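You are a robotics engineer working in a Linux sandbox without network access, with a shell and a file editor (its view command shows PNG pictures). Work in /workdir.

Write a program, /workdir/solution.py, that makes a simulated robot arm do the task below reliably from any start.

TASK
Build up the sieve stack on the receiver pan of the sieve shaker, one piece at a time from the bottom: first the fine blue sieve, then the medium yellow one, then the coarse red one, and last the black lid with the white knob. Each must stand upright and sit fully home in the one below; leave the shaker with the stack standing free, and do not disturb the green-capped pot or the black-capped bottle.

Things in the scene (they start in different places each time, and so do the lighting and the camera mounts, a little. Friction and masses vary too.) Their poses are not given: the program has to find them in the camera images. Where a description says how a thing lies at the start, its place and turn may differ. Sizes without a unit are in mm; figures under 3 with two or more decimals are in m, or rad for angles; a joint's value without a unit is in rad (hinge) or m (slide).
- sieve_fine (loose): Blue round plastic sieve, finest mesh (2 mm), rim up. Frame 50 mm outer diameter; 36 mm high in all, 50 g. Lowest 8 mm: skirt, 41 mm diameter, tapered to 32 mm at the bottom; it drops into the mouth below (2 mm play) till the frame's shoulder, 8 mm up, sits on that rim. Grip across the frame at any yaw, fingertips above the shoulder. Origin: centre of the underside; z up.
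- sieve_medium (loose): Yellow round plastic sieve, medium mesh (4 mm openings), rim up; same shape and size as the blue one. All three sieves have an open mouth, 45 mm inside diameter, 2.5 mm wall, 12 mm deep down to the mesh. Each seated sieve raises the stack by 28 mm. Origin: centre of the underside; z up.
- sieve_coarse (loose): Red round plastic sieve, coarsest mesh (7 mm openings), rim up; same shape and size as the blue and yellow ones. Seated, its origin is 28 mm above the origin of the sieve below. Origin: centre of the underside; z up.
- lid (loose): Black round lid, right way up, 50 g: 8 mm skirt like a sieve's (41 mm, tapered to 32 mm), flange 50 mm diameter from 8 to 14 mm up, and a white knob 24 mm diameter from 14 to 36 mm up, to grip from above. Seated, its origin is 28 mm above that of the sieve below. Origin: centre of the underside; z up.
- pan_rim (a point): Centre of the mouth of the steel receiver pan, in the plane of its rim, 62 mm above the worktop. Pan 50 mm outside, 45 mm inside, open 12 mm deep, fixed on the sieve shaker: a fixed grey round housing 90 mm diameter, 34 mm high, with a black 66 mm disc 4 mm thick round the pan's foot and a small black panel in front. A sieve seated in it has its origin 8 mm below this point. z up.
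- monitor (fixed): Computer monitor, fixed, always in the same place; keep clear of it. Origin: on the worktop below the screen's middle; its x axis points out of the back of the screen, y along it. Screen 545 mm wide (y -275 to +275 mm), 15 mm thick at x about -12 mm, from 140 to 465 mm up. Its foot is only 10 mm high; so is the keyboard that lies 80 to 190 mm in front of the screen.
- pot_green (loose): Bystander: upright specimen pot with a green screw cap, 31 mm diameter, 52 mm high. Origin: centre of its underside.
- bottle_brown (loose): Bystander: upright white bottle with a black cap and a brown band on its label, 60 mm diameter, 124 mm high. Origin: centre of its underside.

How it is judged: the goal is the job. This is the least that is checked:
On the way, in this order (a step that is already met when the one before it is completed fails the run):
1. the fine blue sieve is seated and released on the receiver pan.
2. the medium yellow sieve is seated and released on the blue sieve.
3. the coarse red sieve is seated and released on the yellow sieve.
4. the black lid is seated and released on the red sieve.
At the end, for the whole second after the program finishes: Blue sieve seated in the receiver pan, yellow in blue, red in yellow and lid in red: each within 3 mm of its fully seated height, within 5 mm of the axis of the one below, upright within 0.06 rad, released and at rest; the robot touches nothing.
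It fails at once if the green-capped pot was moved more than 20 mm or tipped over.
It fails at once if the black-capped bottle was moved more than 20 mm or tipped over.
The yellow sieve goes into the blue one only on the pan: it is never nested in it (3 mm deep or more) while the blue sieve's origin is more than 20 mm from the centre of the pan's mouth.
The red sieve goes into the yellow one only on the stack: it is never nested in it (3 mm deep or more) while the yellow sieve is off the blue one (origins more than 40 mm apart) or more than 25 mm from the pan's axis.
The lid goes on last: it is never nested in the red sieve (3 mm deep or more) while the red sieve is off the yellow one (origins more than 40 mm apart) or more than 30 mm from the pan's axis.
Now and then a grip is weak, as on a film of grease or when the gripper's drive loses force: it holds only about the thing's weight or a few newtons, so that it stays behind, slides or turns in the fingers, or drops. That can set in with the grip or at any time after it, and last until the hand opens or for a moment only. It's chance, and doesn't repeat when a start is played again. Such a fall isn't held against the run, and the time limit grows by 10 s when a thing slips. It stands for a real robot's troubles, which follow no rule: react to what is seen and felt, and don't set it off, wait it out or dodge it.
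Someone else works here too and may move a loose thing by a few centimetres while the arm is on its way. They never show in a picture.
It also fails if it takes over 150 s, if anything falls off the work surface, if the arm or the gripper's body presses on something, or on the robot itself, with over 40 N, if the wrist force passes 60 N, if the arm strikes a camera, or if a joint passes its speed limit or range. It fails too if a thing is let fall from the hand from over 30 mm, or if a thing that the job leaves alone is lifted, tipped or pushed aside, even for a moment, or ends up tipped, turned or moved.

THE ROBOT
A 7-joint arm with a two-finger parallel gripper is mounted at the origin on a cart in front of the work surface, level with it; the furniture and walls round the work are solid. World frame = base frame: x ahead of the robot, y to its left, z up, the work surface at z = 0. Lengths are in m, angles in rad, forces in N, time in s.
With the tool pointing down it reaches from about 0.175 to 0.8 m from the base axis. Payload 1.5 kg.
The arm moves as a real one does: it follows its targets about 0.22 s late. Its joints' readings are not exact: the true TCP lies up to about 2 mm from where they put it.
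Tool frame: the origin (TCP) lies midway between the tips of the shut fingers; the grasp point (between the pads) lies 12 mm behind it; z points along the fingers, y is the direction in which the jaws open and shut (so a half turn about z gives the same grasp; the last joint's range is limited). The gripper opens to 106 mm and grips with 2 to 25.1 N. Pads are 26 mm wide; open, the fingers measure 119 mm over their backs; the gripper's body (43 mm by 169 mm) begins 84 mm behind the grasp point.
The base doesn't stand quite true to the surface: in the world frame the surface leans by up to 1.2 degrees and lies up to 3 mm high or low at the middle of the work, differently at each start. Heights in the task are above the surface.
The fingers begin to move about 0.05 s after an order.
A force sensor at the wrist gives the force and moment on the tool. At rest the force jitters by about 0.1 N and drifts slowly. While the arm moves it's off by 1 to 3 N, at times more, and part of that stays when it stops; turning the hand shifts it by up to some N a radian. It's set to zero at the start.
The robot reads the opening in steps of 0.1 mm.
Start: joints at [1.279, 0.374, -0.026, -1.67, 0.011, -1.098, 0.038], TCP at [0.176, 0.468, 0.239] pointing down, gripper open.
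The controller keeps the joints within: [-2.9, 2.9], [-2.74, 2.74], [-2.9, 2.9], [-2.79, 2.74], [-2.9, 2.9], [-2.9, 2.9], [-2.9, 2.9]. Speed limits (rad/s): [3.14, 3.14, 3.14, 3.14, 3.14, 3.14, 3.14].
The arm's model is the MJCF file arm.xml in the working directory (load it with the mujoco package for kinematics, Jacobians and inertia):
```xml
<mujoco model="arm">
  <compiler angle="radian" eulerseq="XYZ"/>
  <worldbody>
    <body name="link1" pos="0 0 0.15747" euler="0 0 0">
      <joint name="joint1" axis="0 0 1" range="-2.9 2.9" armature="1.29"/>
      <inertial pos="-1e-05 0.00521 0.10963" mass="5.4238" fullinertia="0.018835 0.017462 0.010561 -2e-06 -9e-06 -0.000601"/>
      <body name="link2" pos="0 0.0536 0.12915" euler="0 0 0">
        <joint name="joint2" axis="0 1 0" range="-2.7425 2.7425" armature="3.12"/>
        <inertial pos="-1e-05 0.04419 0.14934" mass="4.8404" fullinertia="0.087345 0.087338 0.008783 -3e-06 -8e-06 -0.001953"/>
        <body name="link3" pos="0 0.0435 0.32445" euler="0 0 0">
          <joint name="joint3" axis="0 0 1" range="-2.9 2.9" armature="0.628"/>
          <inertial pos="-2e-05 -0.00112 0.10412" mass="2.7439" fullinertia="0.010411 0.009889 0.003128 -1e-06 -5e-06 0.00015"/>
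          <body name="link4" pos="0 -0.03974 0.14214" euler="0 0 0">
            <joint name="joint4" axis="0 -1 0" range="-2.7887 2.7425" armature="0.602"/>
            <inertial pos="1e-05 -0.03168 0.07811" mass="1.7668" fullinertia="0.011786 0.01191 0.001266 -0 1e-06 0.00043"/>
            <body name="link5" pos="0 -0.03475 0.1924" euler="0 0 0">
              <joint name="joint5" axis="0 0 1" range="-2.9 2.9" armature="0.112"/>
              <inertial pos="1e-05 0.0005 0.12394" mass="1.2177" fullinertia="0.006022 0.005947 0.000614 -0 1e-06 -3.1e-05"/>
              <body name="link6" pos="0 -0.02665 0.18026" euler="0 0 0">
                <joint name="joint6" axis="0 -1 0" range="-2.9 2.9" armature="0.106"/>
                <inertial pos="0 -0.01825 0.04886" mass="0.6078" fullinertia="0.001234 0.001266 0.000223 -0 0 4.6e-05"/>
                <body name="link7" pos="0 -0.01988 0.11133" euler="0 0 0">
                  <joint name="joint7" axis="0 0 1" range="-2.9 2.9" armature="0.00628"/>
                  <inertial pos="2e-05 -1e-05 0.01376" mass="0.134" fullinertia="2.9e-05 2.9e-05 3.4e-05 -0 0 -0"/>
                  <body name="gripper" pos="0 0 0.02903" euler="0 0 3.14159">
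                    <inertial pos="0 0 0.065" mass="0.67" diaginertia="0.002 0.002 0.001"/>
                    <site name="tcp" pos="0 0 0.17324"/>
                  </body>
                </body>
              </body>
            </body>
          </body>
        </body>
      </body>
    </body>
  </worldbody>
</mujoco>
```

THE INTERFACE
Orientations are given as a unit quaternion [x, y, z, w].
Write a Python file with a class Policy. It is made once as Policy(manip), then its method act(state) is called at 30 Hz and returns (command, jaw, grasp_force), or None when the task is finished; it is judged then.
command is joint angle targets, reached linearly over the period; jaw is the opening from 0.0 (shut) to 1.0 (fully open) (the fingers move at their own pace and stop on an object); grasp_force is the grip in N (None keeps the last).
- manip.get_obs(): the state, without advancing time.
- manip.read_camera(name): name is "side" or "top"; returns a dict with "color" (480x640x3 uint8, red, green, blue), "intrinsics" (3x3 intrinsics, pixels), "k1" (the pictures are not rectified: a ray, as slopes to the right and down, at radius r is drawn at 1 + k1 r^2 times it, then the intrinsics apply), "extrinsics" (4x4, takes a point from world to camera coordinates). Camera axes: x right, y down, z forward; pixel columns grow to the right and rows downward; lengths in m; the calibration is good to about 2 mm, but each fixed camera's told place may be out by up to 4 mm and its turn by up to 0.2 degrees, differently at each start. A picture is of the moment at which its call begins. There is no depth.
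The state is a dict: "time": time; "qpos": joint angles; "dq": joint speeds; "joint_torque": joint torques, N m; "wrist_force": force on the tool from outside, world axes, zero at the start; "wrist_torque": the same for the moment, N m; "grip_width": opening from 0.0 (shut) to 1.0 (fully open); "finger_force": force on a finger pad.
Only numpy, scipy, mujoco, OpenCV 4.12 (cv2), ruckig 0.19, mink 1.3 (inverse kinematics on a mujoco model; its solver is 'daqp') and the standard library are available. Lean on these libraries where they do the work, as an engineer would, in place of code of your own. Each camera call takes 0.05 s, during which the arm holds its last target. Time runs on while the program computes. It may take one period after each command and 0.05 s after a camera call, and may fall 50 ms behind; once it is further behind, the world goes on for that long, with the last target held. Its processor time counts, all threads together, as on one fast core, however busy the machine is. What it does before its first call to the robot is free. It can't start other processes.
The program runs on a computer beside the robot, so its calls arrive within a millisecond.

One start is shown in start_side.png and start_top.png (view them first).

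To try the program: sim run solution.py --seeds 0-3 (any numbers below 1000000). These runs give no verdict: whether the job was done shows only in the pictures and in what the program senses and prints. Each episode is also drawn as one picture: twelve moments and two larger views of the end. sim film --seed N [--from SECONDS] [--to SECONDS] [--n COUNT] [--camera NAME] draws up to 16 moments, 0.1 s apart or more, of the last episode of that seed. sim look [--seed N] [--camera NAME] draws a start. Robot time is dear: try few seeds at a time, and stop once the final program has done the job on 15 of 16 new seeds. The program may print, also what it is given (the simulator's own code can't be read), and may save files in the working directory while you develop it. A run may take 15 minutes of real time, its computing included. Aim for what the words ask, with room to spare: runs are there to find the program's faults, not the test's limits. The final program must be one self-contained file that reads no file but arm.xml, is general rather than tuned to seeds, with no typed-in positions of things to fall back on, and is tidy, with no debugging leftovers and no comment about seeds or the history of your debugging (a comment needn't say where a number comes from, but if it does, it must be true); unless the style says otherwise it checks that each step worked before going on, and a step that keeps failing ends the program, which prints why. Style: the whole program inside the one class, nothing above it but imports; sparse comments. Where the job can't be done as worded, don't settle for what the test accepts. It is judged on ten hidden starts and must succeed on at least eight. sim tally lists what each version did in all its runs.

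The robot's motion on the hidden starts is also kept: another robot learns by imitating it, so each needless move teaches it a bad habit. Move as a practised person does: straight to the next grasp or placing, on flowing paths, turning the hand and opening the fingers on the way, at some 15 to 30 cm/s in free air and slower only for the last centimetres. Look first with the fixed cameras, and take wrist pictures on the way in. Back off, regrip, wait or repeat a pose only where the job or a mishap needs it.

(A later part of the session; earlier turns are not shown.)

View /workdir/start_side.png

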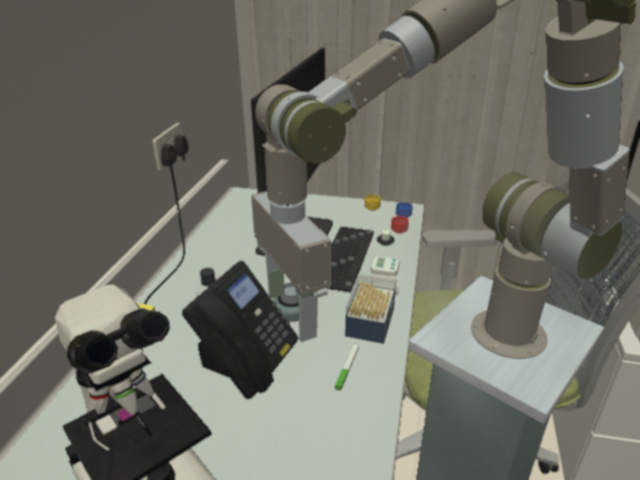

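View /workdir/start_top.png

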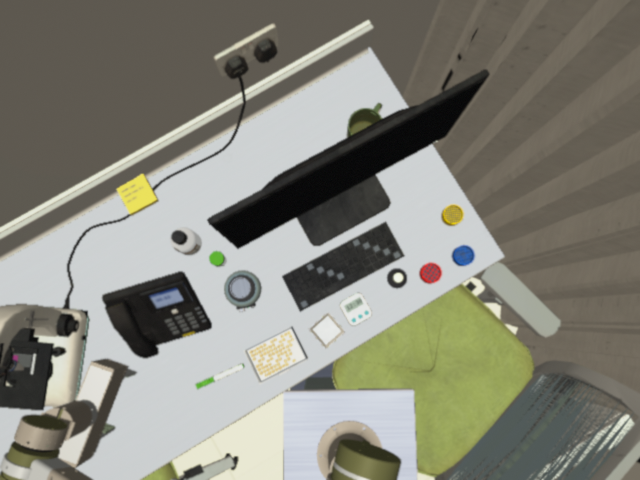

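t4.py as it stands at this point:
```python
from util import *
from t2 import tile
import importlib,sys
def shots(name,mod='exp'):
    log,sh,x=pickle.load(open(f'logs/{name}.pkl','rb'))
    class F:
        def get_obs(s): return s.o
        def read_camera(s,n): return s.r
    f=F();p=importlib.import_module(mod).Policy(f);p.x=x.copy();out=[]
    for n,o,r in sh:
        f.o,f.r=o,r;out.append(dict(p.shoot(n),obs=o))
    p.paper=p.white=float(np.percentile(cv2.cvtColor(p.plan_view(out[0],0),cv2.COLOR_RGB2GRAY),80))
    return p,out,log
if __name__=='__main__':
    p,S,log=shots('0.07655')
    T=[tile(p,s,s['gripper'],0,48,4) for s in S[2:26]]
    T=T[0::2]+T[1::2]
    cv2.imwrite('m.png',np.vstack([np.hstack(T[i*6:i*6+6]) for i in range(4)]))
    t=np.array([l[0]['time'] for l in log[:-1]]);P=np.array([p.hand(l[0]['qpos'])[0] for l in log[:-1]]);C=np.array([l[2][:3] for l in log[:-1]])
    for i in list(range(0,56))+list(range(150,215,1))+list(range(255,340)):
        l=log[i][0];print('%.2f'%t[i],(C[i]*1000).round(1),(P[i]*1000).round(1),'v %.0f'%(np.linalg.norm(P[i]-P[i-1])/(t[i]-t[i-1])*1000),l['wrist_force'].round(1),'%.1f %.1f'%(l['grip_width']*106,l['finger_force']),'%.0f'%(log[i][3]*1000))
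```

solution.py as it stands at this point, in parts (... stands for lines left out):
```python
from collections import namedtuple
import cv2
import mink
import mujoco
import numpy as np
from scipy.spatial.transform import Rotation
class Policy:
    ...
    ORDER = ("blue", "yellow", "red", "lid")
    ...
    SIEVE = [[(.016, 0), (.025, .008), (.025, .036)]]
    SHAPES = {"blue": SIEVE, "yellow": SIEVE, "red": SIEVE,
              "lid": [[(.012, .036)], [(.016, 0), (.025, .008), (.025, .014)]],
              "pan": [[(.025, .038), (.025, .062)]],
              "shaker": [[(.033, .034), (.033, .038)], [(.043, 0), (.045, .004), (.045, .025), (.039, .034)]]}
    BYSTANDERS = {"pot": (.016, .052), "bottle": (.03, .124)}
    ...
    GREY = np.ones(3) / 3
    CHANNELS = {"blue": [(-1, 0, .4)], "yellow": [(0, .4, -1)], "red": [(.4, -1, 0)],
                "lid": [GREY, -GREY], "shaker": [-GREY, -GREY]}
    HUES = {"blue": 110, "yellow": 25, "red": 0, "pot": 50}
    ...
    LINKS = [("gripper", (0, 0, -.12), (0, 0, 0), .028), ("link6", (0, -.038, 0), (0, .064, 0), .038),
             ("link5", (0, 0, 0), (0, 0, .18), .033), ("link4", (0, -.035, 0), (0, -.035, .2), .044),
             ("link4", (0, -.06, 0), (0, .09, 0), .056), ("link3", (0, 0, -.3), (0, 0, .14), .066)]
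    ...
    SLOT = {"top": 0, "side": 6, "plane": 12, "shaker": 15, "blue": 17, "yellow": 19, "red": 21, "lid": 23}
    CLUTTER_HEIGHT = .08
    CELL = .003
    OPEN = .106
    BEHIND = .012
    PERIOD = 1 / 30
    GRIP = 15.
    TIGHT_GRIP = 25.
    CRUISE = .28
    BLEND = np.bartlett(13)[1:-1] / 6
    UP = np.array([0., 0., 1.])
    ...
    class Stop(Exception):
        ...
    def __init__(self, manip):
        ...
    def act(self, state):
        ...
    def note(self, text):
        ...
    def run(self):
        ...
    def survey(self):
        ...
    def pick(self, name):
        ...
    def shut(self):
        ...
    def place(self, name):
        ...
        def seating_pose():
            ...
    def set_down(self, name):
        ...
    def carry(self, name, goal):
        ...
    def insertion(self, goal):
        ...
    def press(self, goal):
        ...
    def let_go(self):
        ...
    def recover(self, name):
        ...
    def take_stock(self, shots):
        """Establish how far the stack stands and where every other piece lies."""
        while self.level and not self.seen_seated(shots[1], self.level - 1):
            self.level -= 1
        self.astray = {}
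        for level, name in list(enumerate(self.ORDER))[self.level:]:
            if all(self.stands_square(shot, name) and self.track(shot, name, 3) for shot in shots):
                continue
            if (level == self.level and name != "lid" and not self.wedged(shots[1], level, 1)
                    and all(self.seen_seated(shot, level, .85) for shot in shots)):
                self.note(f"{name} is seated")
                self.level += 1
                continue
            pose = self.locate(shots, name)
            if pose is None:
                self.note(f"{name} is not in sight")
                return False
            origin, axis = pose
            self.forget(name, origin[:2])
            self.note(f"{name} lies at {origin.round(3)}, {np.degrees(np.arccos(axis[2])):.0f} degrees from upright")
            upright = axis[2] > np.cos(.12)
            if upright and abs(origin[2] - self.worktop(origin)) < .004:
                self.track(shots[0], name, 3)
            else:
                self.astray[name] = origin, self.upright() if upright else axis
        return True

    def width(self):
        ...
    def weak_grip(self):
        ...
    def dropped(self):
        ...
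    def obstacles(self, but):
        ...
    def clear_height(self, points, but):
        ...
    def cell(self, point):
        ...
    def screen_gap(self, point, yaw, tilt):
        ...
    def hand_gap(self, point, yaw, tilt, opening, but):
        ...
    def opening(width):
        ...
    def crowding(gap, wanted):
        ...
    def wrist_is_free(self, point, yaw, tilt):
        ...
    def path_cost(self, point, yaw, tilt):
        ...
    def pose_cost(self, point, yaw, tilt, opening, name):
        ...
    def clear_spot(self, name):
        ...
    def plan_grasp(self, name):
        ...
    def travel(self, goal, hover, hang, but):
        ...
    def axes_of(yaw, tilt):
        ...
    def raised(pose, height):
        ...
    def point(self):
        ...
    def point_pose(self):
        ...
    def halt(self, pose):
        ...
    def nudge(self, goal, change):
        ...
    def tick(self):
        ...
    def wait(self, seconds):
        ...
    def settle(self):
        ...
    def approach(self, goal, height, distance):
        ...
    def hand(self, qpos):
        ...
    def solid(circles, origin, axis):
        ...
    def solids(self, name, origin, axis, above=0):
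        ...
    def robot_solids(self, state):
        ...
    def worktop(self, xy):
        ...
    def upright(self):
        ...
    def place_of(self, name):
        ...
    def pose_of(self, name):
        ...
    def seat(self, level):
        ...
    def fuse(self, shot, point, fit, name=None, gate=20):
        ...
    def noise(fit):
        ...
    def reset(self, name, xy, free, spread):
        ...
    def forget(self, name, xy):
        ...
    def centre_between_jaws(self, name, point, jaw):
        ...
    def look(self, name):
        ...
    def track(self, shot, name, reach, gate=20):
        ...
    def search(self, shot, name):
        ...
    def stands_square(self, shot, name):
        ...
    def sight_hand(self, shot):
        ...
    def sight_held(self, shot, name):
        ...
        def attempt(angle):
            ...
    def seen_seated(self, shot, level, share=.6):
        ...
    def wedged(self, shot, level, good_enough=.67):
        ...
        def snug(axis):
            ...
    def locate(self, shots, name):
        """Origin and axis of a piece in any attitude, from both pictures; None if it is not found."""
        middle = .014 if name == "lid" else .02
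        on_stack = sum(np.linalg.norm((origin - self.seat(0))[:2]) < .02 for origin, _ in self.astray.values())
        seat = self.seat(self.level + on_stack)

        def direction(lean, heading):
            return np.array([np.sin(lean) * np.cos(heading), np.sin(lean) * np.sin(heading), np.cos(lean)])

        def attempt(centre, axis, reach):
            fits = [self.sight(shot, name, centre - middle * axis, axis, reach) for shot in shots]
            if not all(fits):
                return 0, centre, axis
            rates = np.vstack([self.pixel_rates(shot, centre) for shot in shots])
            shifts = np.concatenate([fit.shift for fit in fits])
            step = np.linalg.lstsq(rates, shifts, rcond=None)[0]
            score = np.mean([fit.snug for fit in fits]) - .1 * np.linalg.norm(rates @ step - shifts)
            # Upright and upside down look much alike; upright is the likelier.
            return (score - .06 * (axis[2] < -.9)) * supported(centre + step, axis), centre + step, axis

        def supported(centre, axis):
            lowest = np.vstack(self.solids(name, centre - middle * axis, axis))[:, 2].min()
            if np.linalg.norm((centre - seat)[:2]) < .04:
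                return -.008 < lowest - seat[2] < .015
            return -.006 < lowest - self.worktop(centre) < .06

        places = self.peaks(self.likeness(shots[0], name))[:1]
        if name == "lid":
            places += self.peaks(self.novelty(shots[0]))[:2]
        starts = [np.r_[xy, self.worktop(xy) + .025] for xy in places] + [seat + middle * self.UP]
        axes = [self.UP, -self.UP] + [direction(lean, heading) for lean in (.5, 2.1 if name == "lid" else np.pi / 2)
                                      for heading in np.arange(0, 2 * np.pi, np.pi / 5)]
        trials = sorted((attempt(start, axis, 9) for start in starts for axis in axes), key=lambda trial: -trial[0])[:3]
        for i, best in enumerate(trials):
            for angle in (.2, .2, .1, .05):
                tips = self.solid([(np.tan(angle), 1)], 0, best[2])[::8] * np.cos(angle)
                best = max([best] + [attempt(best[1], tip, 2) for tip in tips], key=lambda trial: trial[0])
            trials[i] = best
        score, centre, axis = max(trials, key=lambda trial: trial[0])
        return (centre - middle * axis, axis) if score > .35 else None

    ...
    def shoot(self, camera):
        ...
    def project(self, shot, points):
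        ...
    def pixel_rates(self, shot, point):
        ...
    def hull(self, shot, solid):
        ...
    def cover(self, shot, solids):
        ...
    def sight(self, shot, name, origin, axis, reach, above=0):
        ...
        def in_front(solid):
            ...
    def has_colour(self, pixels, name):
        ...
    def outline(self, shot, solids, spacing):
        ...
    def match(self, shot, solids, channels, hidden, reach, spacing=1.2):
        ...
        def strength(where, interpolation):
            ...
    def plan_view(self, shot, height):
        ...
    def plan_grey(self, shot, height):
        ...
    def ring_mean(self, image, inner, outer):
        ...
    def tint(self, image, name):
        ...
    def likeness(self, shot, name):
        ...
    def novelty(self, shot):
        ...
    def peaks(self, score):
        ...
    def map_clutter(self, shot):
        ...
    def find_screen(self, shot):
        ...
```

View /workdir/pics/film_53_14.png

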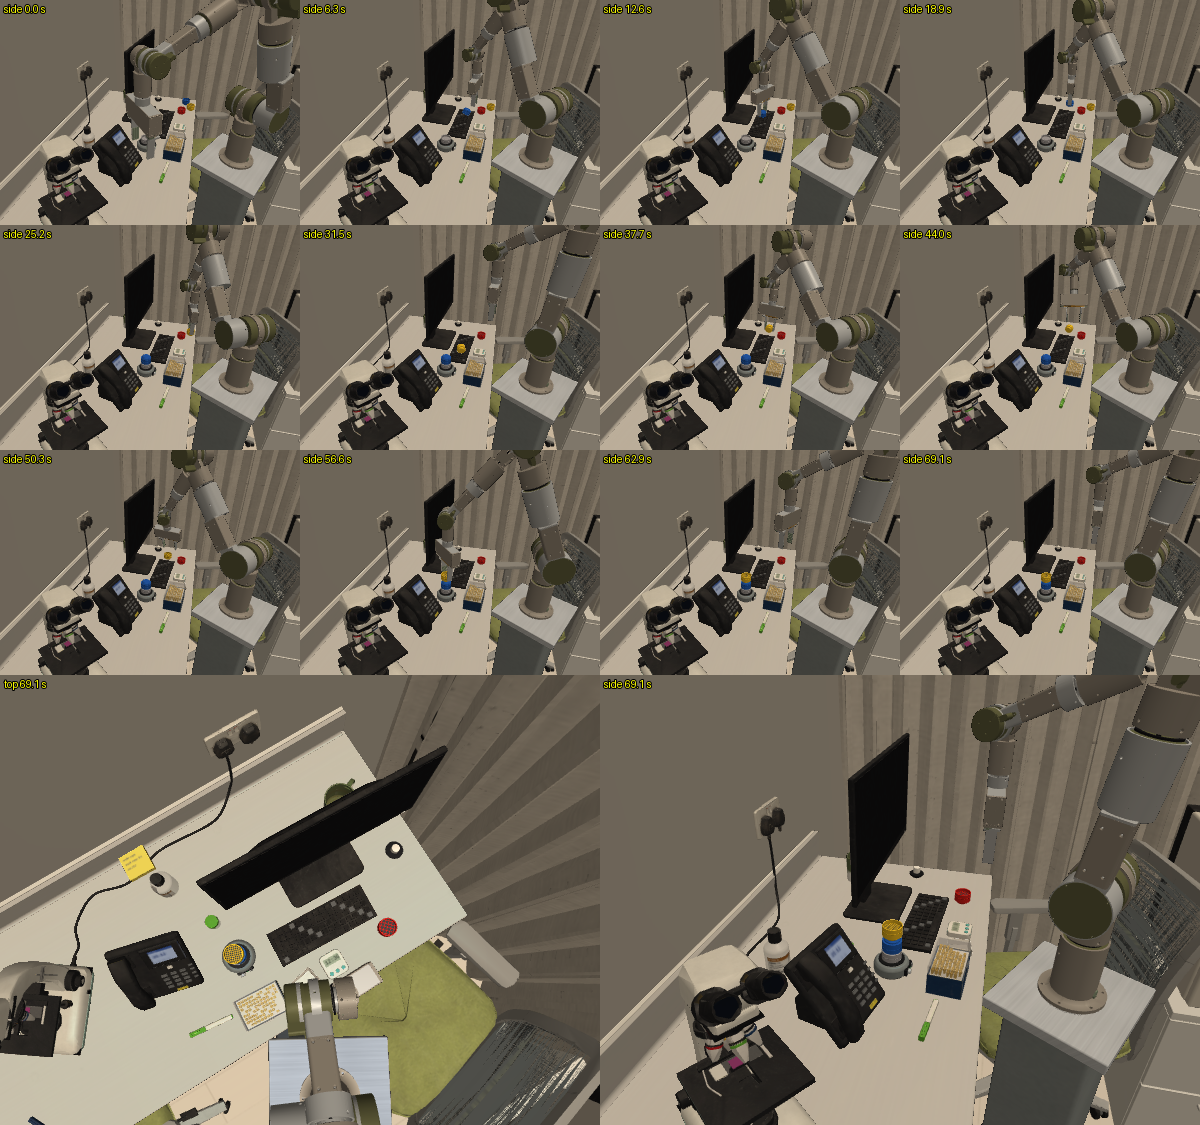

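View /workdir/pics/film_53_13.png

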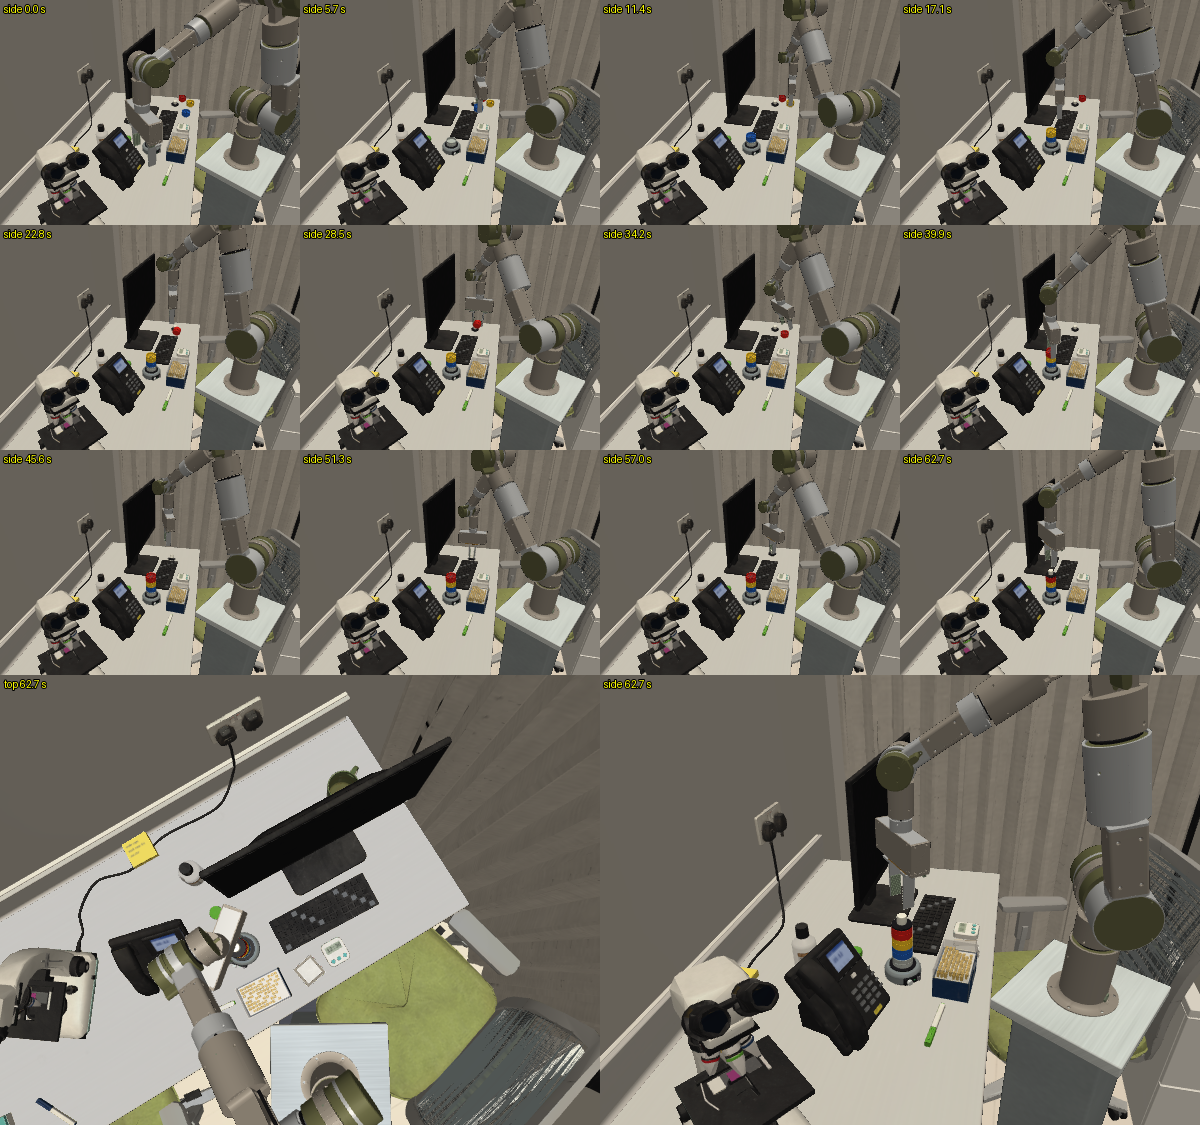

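```bash
cd /workdir && cat > t12.py <<'E'
from t4 import *
p,S,log=shots('0.08184','solution')
print([(s['name'][0],round(s['obs']['time'],1)) for s in S])
def crop(s,pt,r=22):
    u,v=p.project(s,np.array(pt)).round().astype(int)
    im=cv2.resize(s['color'][v-r:v+r,u-r:u+r,::-1],(264,264),interpolation=cv2.INTER_CUBIC)
    cv2.putText(im,'%s %.1f'%(s['name'],s['obs']['time']),(3,15),0,.5,(0,255,0));return im
def at(n,t): return min([s for s in S if s['name']==n],key=lambda s:abs(s['obs']['time']-t))
st=p.seat(0)+[0,0,.03]
T=[crop(at('top',8.5),[.5,-.05,.025]),crop(at('side',8.5),[.5,-.05,.025]),crop(at('side',21),st),crop(at('side',25),st),crop(at('top',30),st),
crop(at('top',30),[.433,.037,.03]),crop(at('side',30),[.433,.037,.03]),crop(at('top',0),p.place_of('red')+[0,0,.02]),crop(at('side',63),st+[0,0,.02],30),crop(at('top',63),st+[0,0,.02])]
cv2.imwrite('m.png',np.vstack([np.hstack(T[:5]),np.hstack(T[5:])]))
E
python t12.py
```

View /workdir/m.png

```text
[('t', 0.0), ('s', 0.1), ('s', 3.2), ('s', 3.7), ('s', 4.8), ('s', 7.3), ('t', 8.7), ('s', 8.8), ('s', 11.0), ('s', 16.6), ('s', 17.3), ('s', 18.4), ('s', 20.7), ('s', 21.8), ('s', 22.3), ('s', 24.1), ('s', 24.6), ('s', 25.7), ('s', 28.8), ('t', 30.4), ('s', 30.5), ('s', 32.7), ('s', 38.9), ('t', 41.2), ('s', 41.2), ('s', 43.6), ('s', 44.4), ('s', 50.6), ('s', 52.0), ('s', 53.1), ('s', 55.5), ('s', 56.0), ('s', 57.1), ('s', 58.1), ('s', 59.2), ('s', 61.0), ('t', 63.5), ('s', 63.5), ('t', 64.6), ('s', 64.6), ('t', 65.6), ('s', 65.7), ('t', 66.7), ('s', 66.8)]
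```

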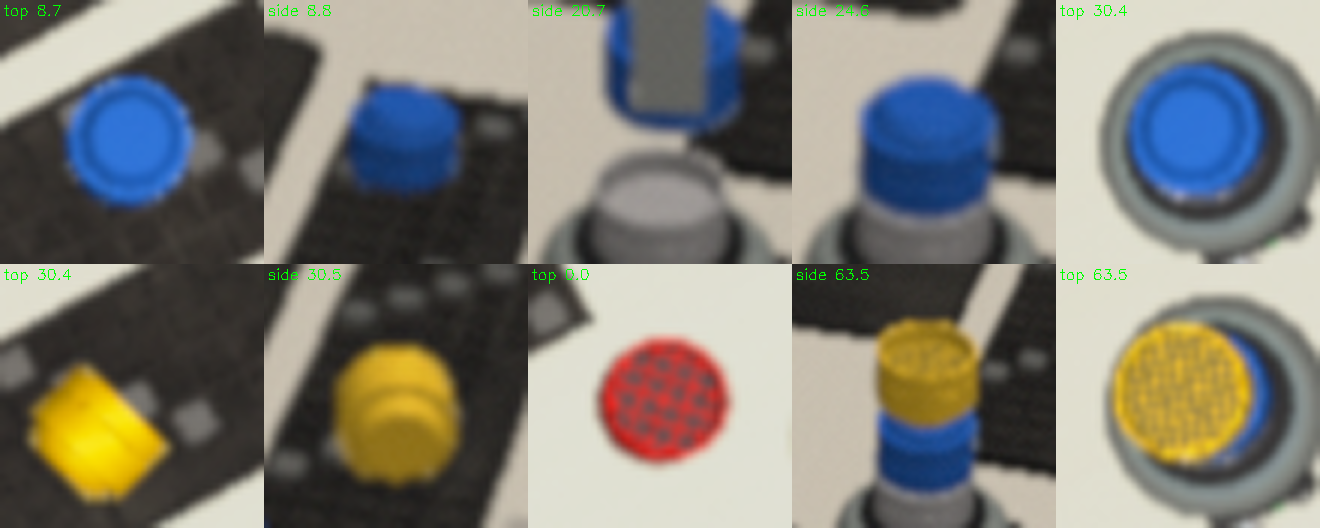

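```bash
cd /workdir && cat > t13.py <<'E'
from t4 import *
import glob,os
def face(p,s,origin,axis,h=.024):
    m=np.zeros(s['color'].shape[:2],np.uint8)
    cv2.fillConvexPoly(m,np.round(p.hull(s,p.solid([(.012,h)],origin,axis))*8).astype(np.int32),1,shift=3)
    px=s['color'][m>0].astype(float)
    return '%.2f/%.2f/%.2f'%(np.mean(px.min(1)/px.max(1)),px.max(1).mean()/p.white,px.max(1).std()/px.max(1).mean())
import solution
for f in sorted(glob.glob('logs/*.pkl')):
    log,sh,x=pickle.load(open(f,'rb'))
    class F:
        i=0
        def get_obs(s): return sh[s.i][1]
        def read_camera(s,n): s.i+=1;return sh[s.i-1][2]
    m=F();p=solution.Policy(m);p.state=sh[0][1]
    try: p.survey()
    except Exception as e: print(f,e);continue
    m.i=0;t,s=p.shoot('top'),p.shoot('side')
    print(f,[face(p,q,p.place_of(n),p.upright(),.024 if q is t else .03) for q in (t,s) for n in p.ORDER[:3]])
p,S,log=shots('0.08184','solution')
def at(n,t): return min([s for s in S if s['name']==n],key=lambda s:abs(s['obs']['time']-t))
print('inv',face(p,at('top',8.7),np.array([.5,-.05,.008]),p.UP),face(p,at('side',8.7),np.array([.5,-.05,.008]),p.UP,.03),face(p,at('top',30),p.seat(0)+[0,0,.008],p.UP),face(p,at('side',25),p.seat(0)+[0,0,.008],p.UP,.03), 'side-on yellow',face(p,at('top',30),np.array([.433,.037,.012]),p.UP))
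E
python t13.py
```

```text
logs/0.04597.pkl ['0.37/0.85/0.08', '0.37/0.83/0.06', '0.46/0.71/0.11', '0.20/0.70/0.06', '0.24/0.90/0.06', '0.29/0.66/0.06']
logs/0.04658.pkl ['0.47/0.83/0.06', '0.48/0.82/0.03', '0.53/0.79/0.12', '0.20/0.68/0.05', '0.22/0.83/0.06', '0.89/0.37/0.04']
logs/0.04854.pkl ['0.33/0.88/0.05', '0.35/0.83/0.06', '0.43/0.78/0.12', '0.38/0.87/0.07', '0.32/1.04/0.05', '0.40/0.84/0.05']
logs/0.05863.pkl ['0.43/0.76/0.07', '0.42/0.86/0.03', '0.59/0.72/0.09', '0.42/0.62/0.04', '0.30/0.86/0.03', '0.67/0.57/0.12']
logs/0.06341.pkl ['0.34/0.77/0.04', '0.30/0.86/0.03', '0.49/0.67/0.10', '0.33/0.75/0.04', '0.27/0.90/0.03', '0.49/0.61/0.06']
logs/0.06791.pkl ['0.40/0.72/0.03', '0.34/0.84/0.03', '0.44/0.76/0.11', '0.23/0.72/0.06', '0.22/0.97/0.03', '0.25/0.79/0.06']
logs/0.06810.pkl ['0.39/0.70/0.03', '0.39/0.82/0.08', '0.40/0.77/0.12', '0.44/0.62/0.08', '0.33/0.91/0.04', '0.34/0.74/0.06']
logs/0.06980.pkl ['0.33/0.79/0.05', '0.38/0.83/0.03', '0.41/0.76/0.12', '0.21/0.73/0.06', '0.26/0.95/0.05', '0.28/0.73/0.06']
logs/0.07290.pkl ['0.35/0.82/0.07', '0.38/0.83/0.05', '0.46/0.75/0.12', '0.22/0.79/0.10', '0.24/0.86/0.07', '0.28/0.79/0.07']
logs/0.07372.pkl ['0.30/0.72/0.09', '0.40/0.86/0.04', '0.46/0.65/0.09', '0.22/0.50/0.07', '0.23/0.74/0.05', '0.26/0.59/0.05']
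logs/0.07428.pkl ['0.34/0.82/0.08', '0.32/0.82/0.05', '0.46/0.79/0.13', '0.33/0.80/0.08', '0.30/0.96/0.05', '0.87/0.50/0.12']
logs/0.07552.pkl ['0.39/0.81/0.05', '0.35/0.83/0.06', '0.44/0.73/0.11', '0.39/0.77/0.06', '0.33/0.96/0.07', '0.40/0.75/0.05']
logs/0.07580.pkl ['0.46/0.94/0.08', '0.52/0.86/0.06', '0.56/0.79/0.13', '0.21/0.85/0.07', '0.23/0.96/0.06', '0.44/0.73/0.17']
logs/0.07655.pkl ['0.38/0.69/0.04', '0.30/0.85/0.04', '0.48/0.72/0.10', '0.21/0.62/0.06', '0.22/0.82/0.03', '0.29/0.67/0.04']
logs/0.07853.pkl ['0.49/0.73/0.05', '0.43/0.82/0.03', '0.48/0.76/0.10', '0.23/0.64/0.07', '0.20/0.90/0.03', '0.22/0.74/0.04']
logs/0.08063.pkl ['0.35/0.70/0.07', '0.34/0.84/0.05', '0.51/0.69/0.13', '0.22/0.68/0.04', '0.24/0.87/0.02', '0.91/0.51/0.09']
logs/0.08184.pkl ['0.37/0.71/0.04', '0.33/0.86/0.04', '0.41/0.75/0.11', '0.20/0.58/0.05', '0.22/0.74/0.03', '0.23/0.63/0.03']
logs/0.08286.pkl ['0.46/0.84/0.05', '0.47/0.84/0.03', '0.49/0.79/0.10', '0.21/0.72/0.04', '0.22/0.93/0.05', '0.24/0.75/0.04']
inv 0.22/0.97/0.03 0.20/0.76/0.05 0.22/0.97/0.01 0.20/0.77/0.04 side-on yellow 0.63/0.57/0.60
```

```bash
cd /workdir && python - <<'E'
s=open('solution.py').read()
def rep(a,b):
    global s
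    assert s.count(a)==1,(s.count(a),a)
    s=s.replace(a,b)
rep('''            if all(self.stands_square(shot, name) and self.track(shot, name, 3) for shot in shots):
                continue
''','''            rim_up = name == "lid" or self.shows_mesh(shots[0], self.place_of(name) + .02 * self.UP)
            if rim_up and all(self.stands_square(shot, name) and self.track(shot, name, 3) for shot in shots):
                continue
''')
rep('''            # Upright and upside down look much alike; upright is the likelier.
''','''            # In outline, upright and upside down look much alike; upright is the likelier.
''')
rep('''        return (centre - middle * axis, axis) if score > .35 else None
''','''        if name != "lid" and abs(axis[2]) > .9 and self.shows_mesh(shots[0], centre) != (axis[2] > 0):
            _, centre, axis = attempt(centre, np.copysign(self.UP, -axis[2]), 3)
        return (centre - middle * axis, axis) if score > .35 else None

    def shows_mesh(self, shot, centre):
        """Whether a sieve is rim up in the top picture: its mesh looks greyer than its plain underside."""
        pixels = shot["color"][self.cover(shot, [self.solid([(.009, .008)], centre, self.UP)]) > 0] + 1.
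        return pixels.size > 0 and np.mean(pixels.min(1) / pixels.max(1)) > .265
''')
open('solution.py','w').write(s)
E
cat > t14.py <<'E'
from t4 import *
import glob,solution
for f in sorted(glob.glob('logs/*.pkl')):
    log,sh,x=pickle.load(open(f,'rb'))
    class F:
        i=0
        def get_obs(s): return sh[s.i][1]
        def read_camera(s,n): s.i+=1;return sh[s.i-1][2]
    m=F();p=solution.Policy(m);p.state=sh[0][1];p.survey()
    m.i=0;t=p.shoot('top')
    print([bool(p.shows_mesh(t,p.place_of(n)+[0,0,.02])) for n in p.ORDER[:3]],end='')
    if '08184' in f:
        m.i=6;S=p.shoot('top'),p.shoot('side');print('\n',p.locate(S,'blue'))
E
python t14.py; python mk.py solution.py 1 && sim run dev.py --seeds 14
```

```text
[True, True, True][True, True, True][True, True, True][True, True, True][True, True, True][True, True, True][True, True, True][True, True, True][True, True, True][True, True, True][True, True, True][True, True, True][True, True, True][True, True, True][True, True, True][True, True, True][True, True, True]
 (array([ 0.4983, -0.0469,  0.0498]), array([-0., -0., -1.]))
[True, True, True]seed 14: ran (69.5 s, 1.32 s of it while the program computed)
  peaks (forces smoothed over 0.04 s; joint_speed as a share of its limit): {'wrist_N': 10.24, 'joint_speed': 0.51}
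  printed:
       5.97 TEST DROP [ 0.4664 -0.1866  0.0941]
       6.03 pad 0.3 w 50.9 [ 0.4645 -0.1776  0.0948]
      6.2 s: blue: slipped from the hand
      8.7 s: blue lies at [ 0.497 -0.048  0.049], 180 degrees from upright
       13.13 pad 15.0 w 48.9 [ 0.4974 -0.0474  0.0369]
       17.10 touch [ 0.0008 -0.0009  0.0034] [-0.4882  1.1383  6.1308]
     17.1 s: blue: set down to be taken afresh
       27.32 touch [ 0.0002  0.0001 -0.0016] [-2.0216 -0.2245 10.8936]
     27.8 s: blue is seated
       32.95 TEST DROP [0.3939 0.0348 0.1328]
       33.02 pad 0.0 w 50.5 [0.3928 0.044  0.1335]
     33.2 s: yellow: slipped from the hand
     35.9 s: yellow lies at [0.401 0.073 0.032], 87 degrees from upright
       40.28 pad 15.0 w 50.2 [0.4195 0.0532 0.034 ]
       44.08 touch [ 0.0005 -0.0012  0.0001] [-0.9888  0.6951  5.8224]
     44.1 s: yellow: set down to be taken afresh
       51.65 touch [ 0.0002  0.0001 -0.0017] [-2.0717 -0.6734 10.1158]
     52.1 s: yellow is seated
       58.90 touch [ 0.0003  0.0002 -0.0018] [-1.8411 -0.6591  7.9287]
     59.4 s: red is seated
       67.05 touch [ 0.0005  0.0004 -0.0028] [-1.8665 -0.4752  6.958 ]
     68.2 s: lid is seated
    log 0.08184
seed 14 drawn, picture: /workdir/pics/film_54_14.png
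1 run
```

View /workdir/pics/film_54_14.png

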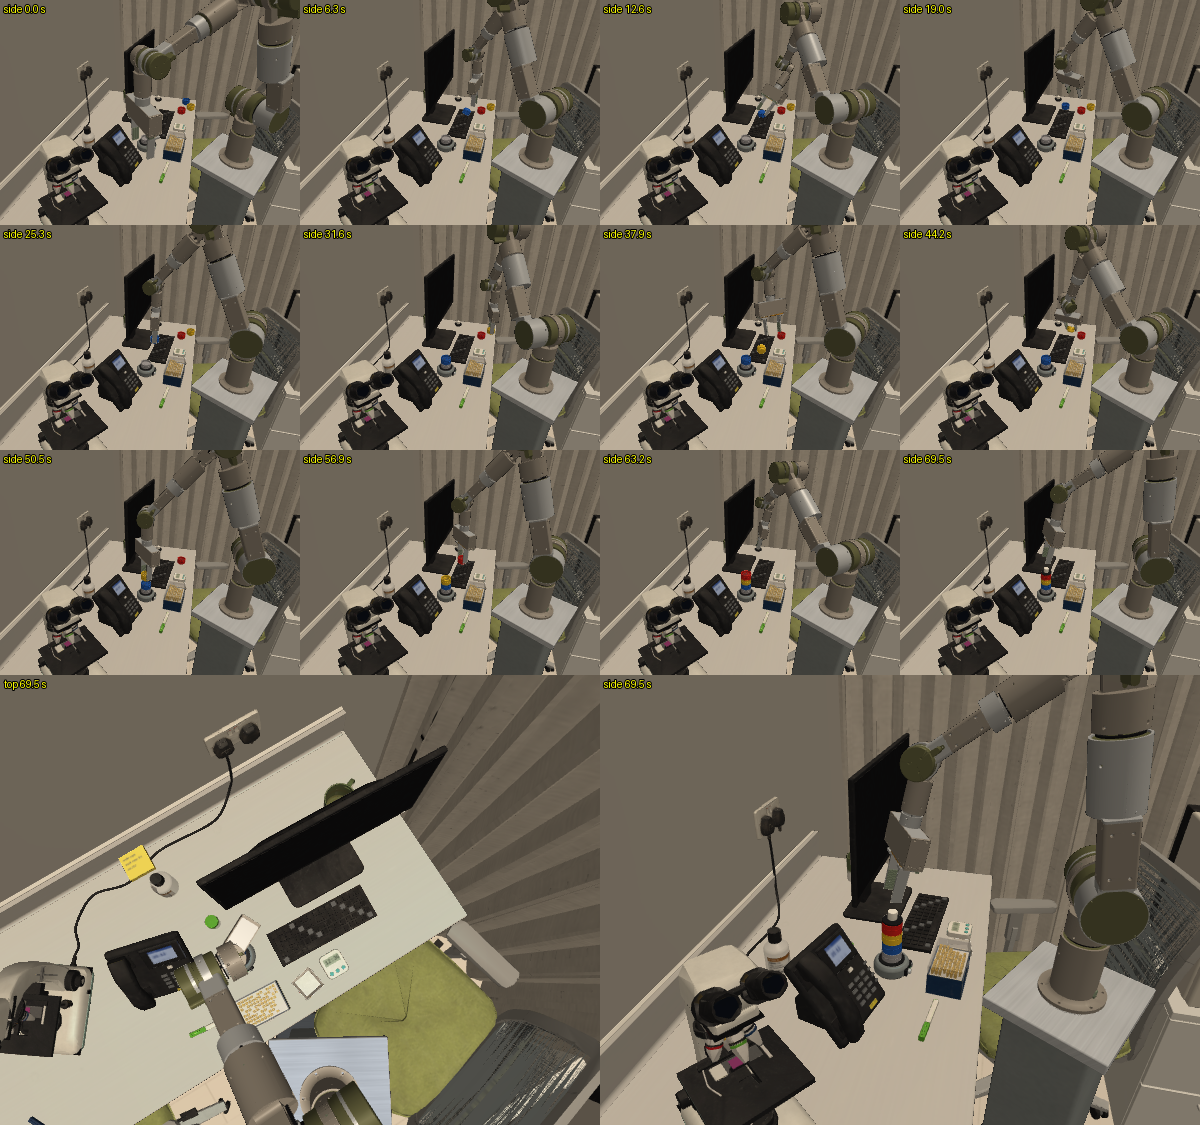

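```bash
cd /workdir && python -m pyflakes solution.py 2>/dev/null; awk 'length>120' solution.py; sim run solution.py --seeds 100-103
```

```text
seed 100: ran (29.63 s, 0.2 s of it while the program computed)
  peaks (forces smoothed over 0.04 s; joint_speed as a share of its limit): {'wrist_N': 6.7, 'joint_speed': 0.3}
  printed:
      8.1 s: blue is seated
     13.9 s: yellow is seated
     19.5 s: red is seated
     28.3 s: lid is seated
seed 101: ran (35.68 s, 0.18 s of it while the program computed)
  peaks (forces smoothed over 0.04 s; joint_speed as a share of its limit): {'wrist_N': 9.01, 'joint_speed': 0.24}
  printed:
      7.1 s: blue has shifted in the fingers
      9.1 s: blue is seated
     12.8 s: yellow: weak grip, taking hold again
     17.9 s: yellow is seated
     26.2 s: red is seated
     34.3 s: lid is seated
seed 102: ran (29.38 s, 0.17 s of it while the program computed)
  peaks (forces smoothed over 0.04 s; joint_speed as a share of its limit): {'wrist_N': 6.42, 'joint_speed': 0.28}; upsets: ['sieve_fine was moved 26 mm at 2.5 s']
  printed:
      2.8 s: blue has moved 26 mm
      7.7 s: blue is seated
     16.0 s: yellow is seated
     21.8 s: red is seated
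     28.0 s: lid is seated
seed 103: ran (34.78 s, 0.2 s of it while the program computed)
  peaks (forces smoothed over 0.04 s; joint_speed as a share of its limit): {'wrist_N': 9.26, 'joint_speed': 0.27}; upsets: ['sieve_fine was moved 18 mm at 2.3 s']
  printed:
      2.7 s: blue has moved 19 mm
      8.7 s: blue is seated
     16.9 s: yellow is seated
     25.1 s: red is seated
     33.4 s: lid is seated
seed 100 drawn, picture: /workdir/pics/film_58_100.png
seed 101 drawn, picture: /workdir/pics/film_58_101.png
seed 102 drawn, picture: /workdir/pics/film_58_102.png
seed 103 drawn, picture: /workdir/pics/film_58_103.png
4 run
```

```bash
cd /workdir && cat > ends.py <<'E'
import cv2,sys,numpy as np
T=[]
for f in sys.argv[1:]:
    im=cv2.imread(f)[675:,600:]
    h=cv2.cvtColor(im,cv2.COLOR_BGR2HSV)
    red=((h[...,0]<5)|(h[...,0]>175))&(h[...,1]>150)&(h[...,2]>70)
    n,l,st,c=cv2.connectedComponentsWithStats(red.astype(np.uint8));u,v=c[1+st[1:,4].argmax()].astype(int)
    t=cv2.resize(im[v-45:v+60,u-35:u+35],None,fx=5,fy=5,interpolation=cv2.INTER_CUBIC);cv2.putText(t,f[-7:-4],(4,22),0,.8,(0,255,0),2)
    T.append(np.vstack([t,cv2.resize(cv2.imread(f)[675:,:600],(350,262),interpolation=cv2.INTER_AREA)]))
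cv2.imwrite('m.png',np.hstack(T))
E
python ends.py pics/film_58_10*.png
```

View /workdir/m.png

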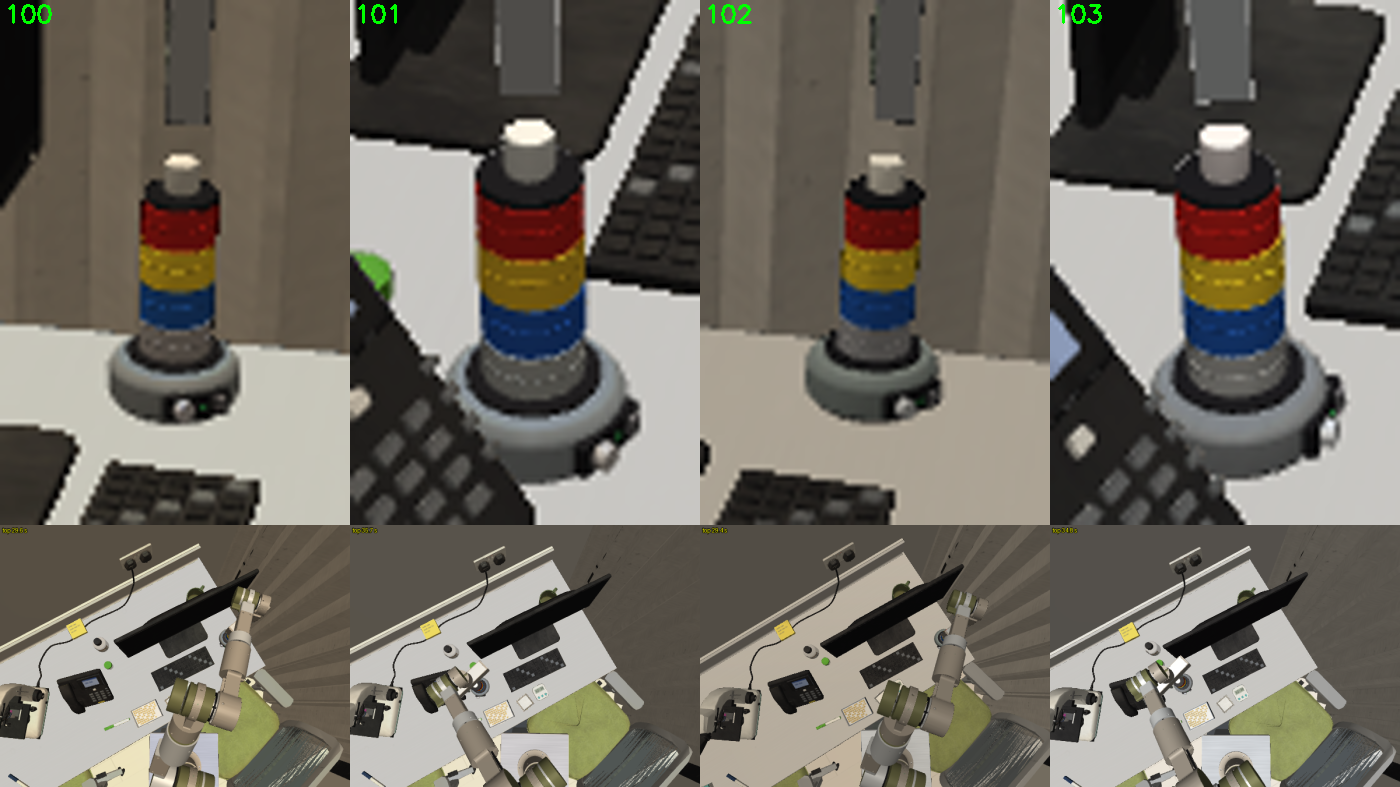

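```bash
cd /workdir && sim run solution.py --seeds 104-107 | tee o.txt; python ends.py $(grep -o '/workdir/pics/[^ ]*png' o.txt)
```

View /workdir/m.png

```text
seed 104: ran (30.15 s, 0.18 s of it while the program computed)
  peaks (forces smoothed over 0.04 s; joint_speed as a share of its limit): {'wrist_N': 6.33, 'joint_speed': 0.29}
  printed:
      5.1 s: blue: weak grip, taking hold again
      8.7 s: blue is seated
     14.4 s: yellow is seated
     19.8 s: red is seated
     28.8 s: lid is seated
seed 105: ran (37.73 s, 3.33 s of it while the program computed)
  peaks (forces smoothed over 0.04 s; joint_speed as a share of its limit): {'wrist_N': 1.24, 'joint_speed': 0.2}; upsets: ['sieve_fine was moved 29 mm at 1.4 s']
  printed:
      1.5 s: blue has moved 29 mm
      2.3 s: blue: not seen where it was
      5.3 s: blue lies at [0.436 0.273 0.003], 0 degrees from upright
      7.8 s: blue: not seen where it was
     10.9 s: blue lies at [0.436 0.273 0.003], 0 degrees from upright
     13.3 s: blue: not seen where it was
     16.4 s: blue lies at [0.436 0.273 0.002], 0 degrees from upright
     18.8 s: blue: not seen where it was
     21.9 s: blue lies at [0.436 0.273 0.002], 0 degrees from upright
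     24.4 s: blue: not seen where it was
     27.4 s: blue lies at [0.436 0.273 0.002], 0 degrees from upright
     29.9 s: blue: not seen where it was
     32.9 s: blue lies at [0.436 0.273 0.002], 0 degrees from upright
     35.3 s: blue: not seen where it was
    Stopped: blue keeps failing: not seen where it was
seed 106: ran (35.08 s, 0.21 s of it while the program computed)
  peaks (forces smoothed over 0.04 s; joint_speed as a share of its limit): {'wrist_N': 10.19, 'joint_speed': 0.26}
  printed:
      5.0 s: blue: weak grip, taking hold again
     10.0 s: blue is seated
     17.2 s: yellow is seated
     24.7 s: red is seated
     33.7 s: lid is seated
seed 107: ran (30.11 s, 0.19 s of it while the program computed)
  peaks (forces smoothed over 0.04 s; joint_speed as a share of its limit): {'wrist_N': 5.64, 'joint_speed': 0.29}
  printed:
      7.7 s: blue is seated
     15.9 s: yellow is seated
     18.2 s: red: weak grip, taking hold again
     22.5 s: red is seated
     28.8 s: lid is seated
seed 104 drawn, picture: /workdir/pics/film_62_104.png
seed 105 drawn, picture: /workdir/pics/film_62_105.png
seed 106 drawn, picture: /workdir/pics/film_62_106.png
seed 107 drawn, picture: /workdir/pics/film_62_107.png
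4 run
```

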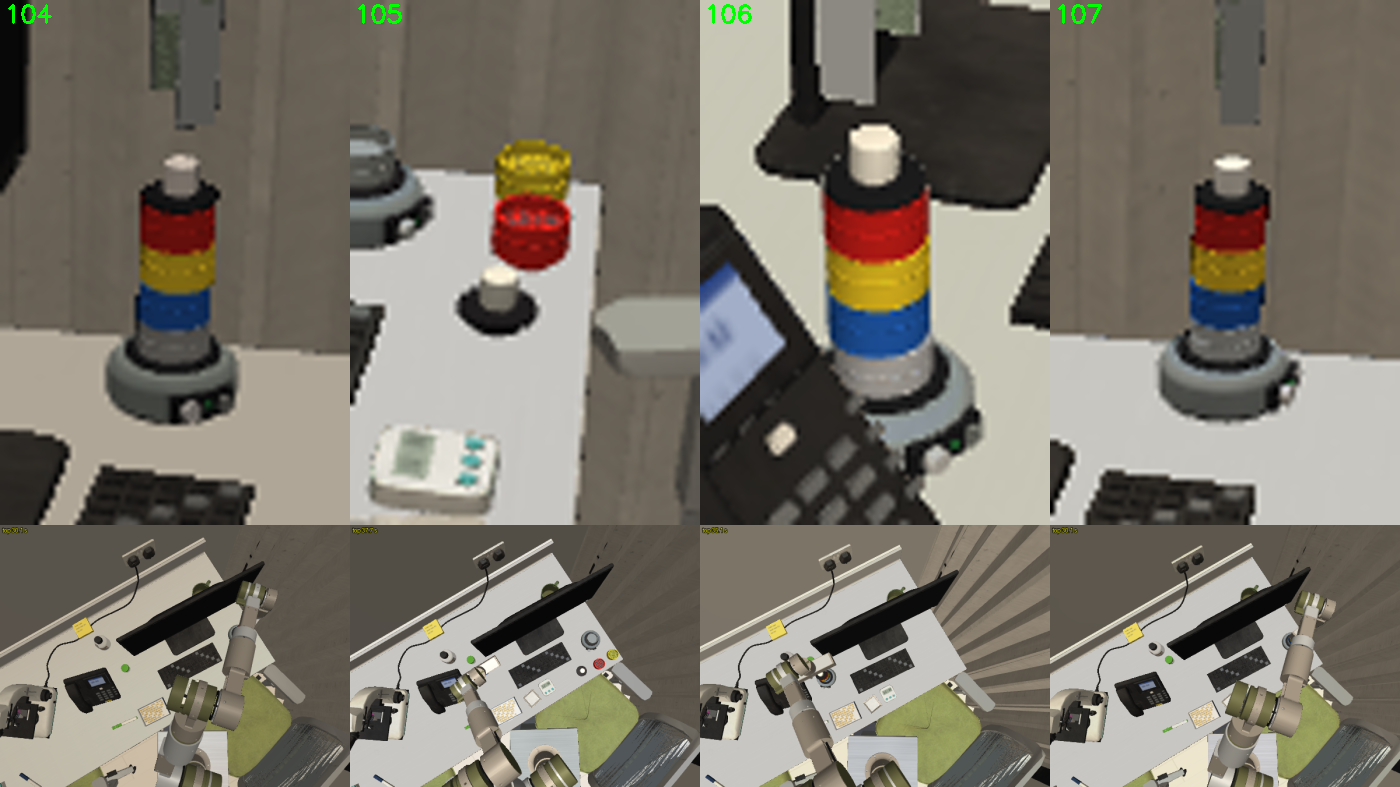

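```bash
cd /workdir && sim film --seed 105 --from 1.4 --to 6 --n 4 --camera side
```

View /workdir/pics/film_62_105.png

```text
picture: /workdir/pics/part_2_105.png
```

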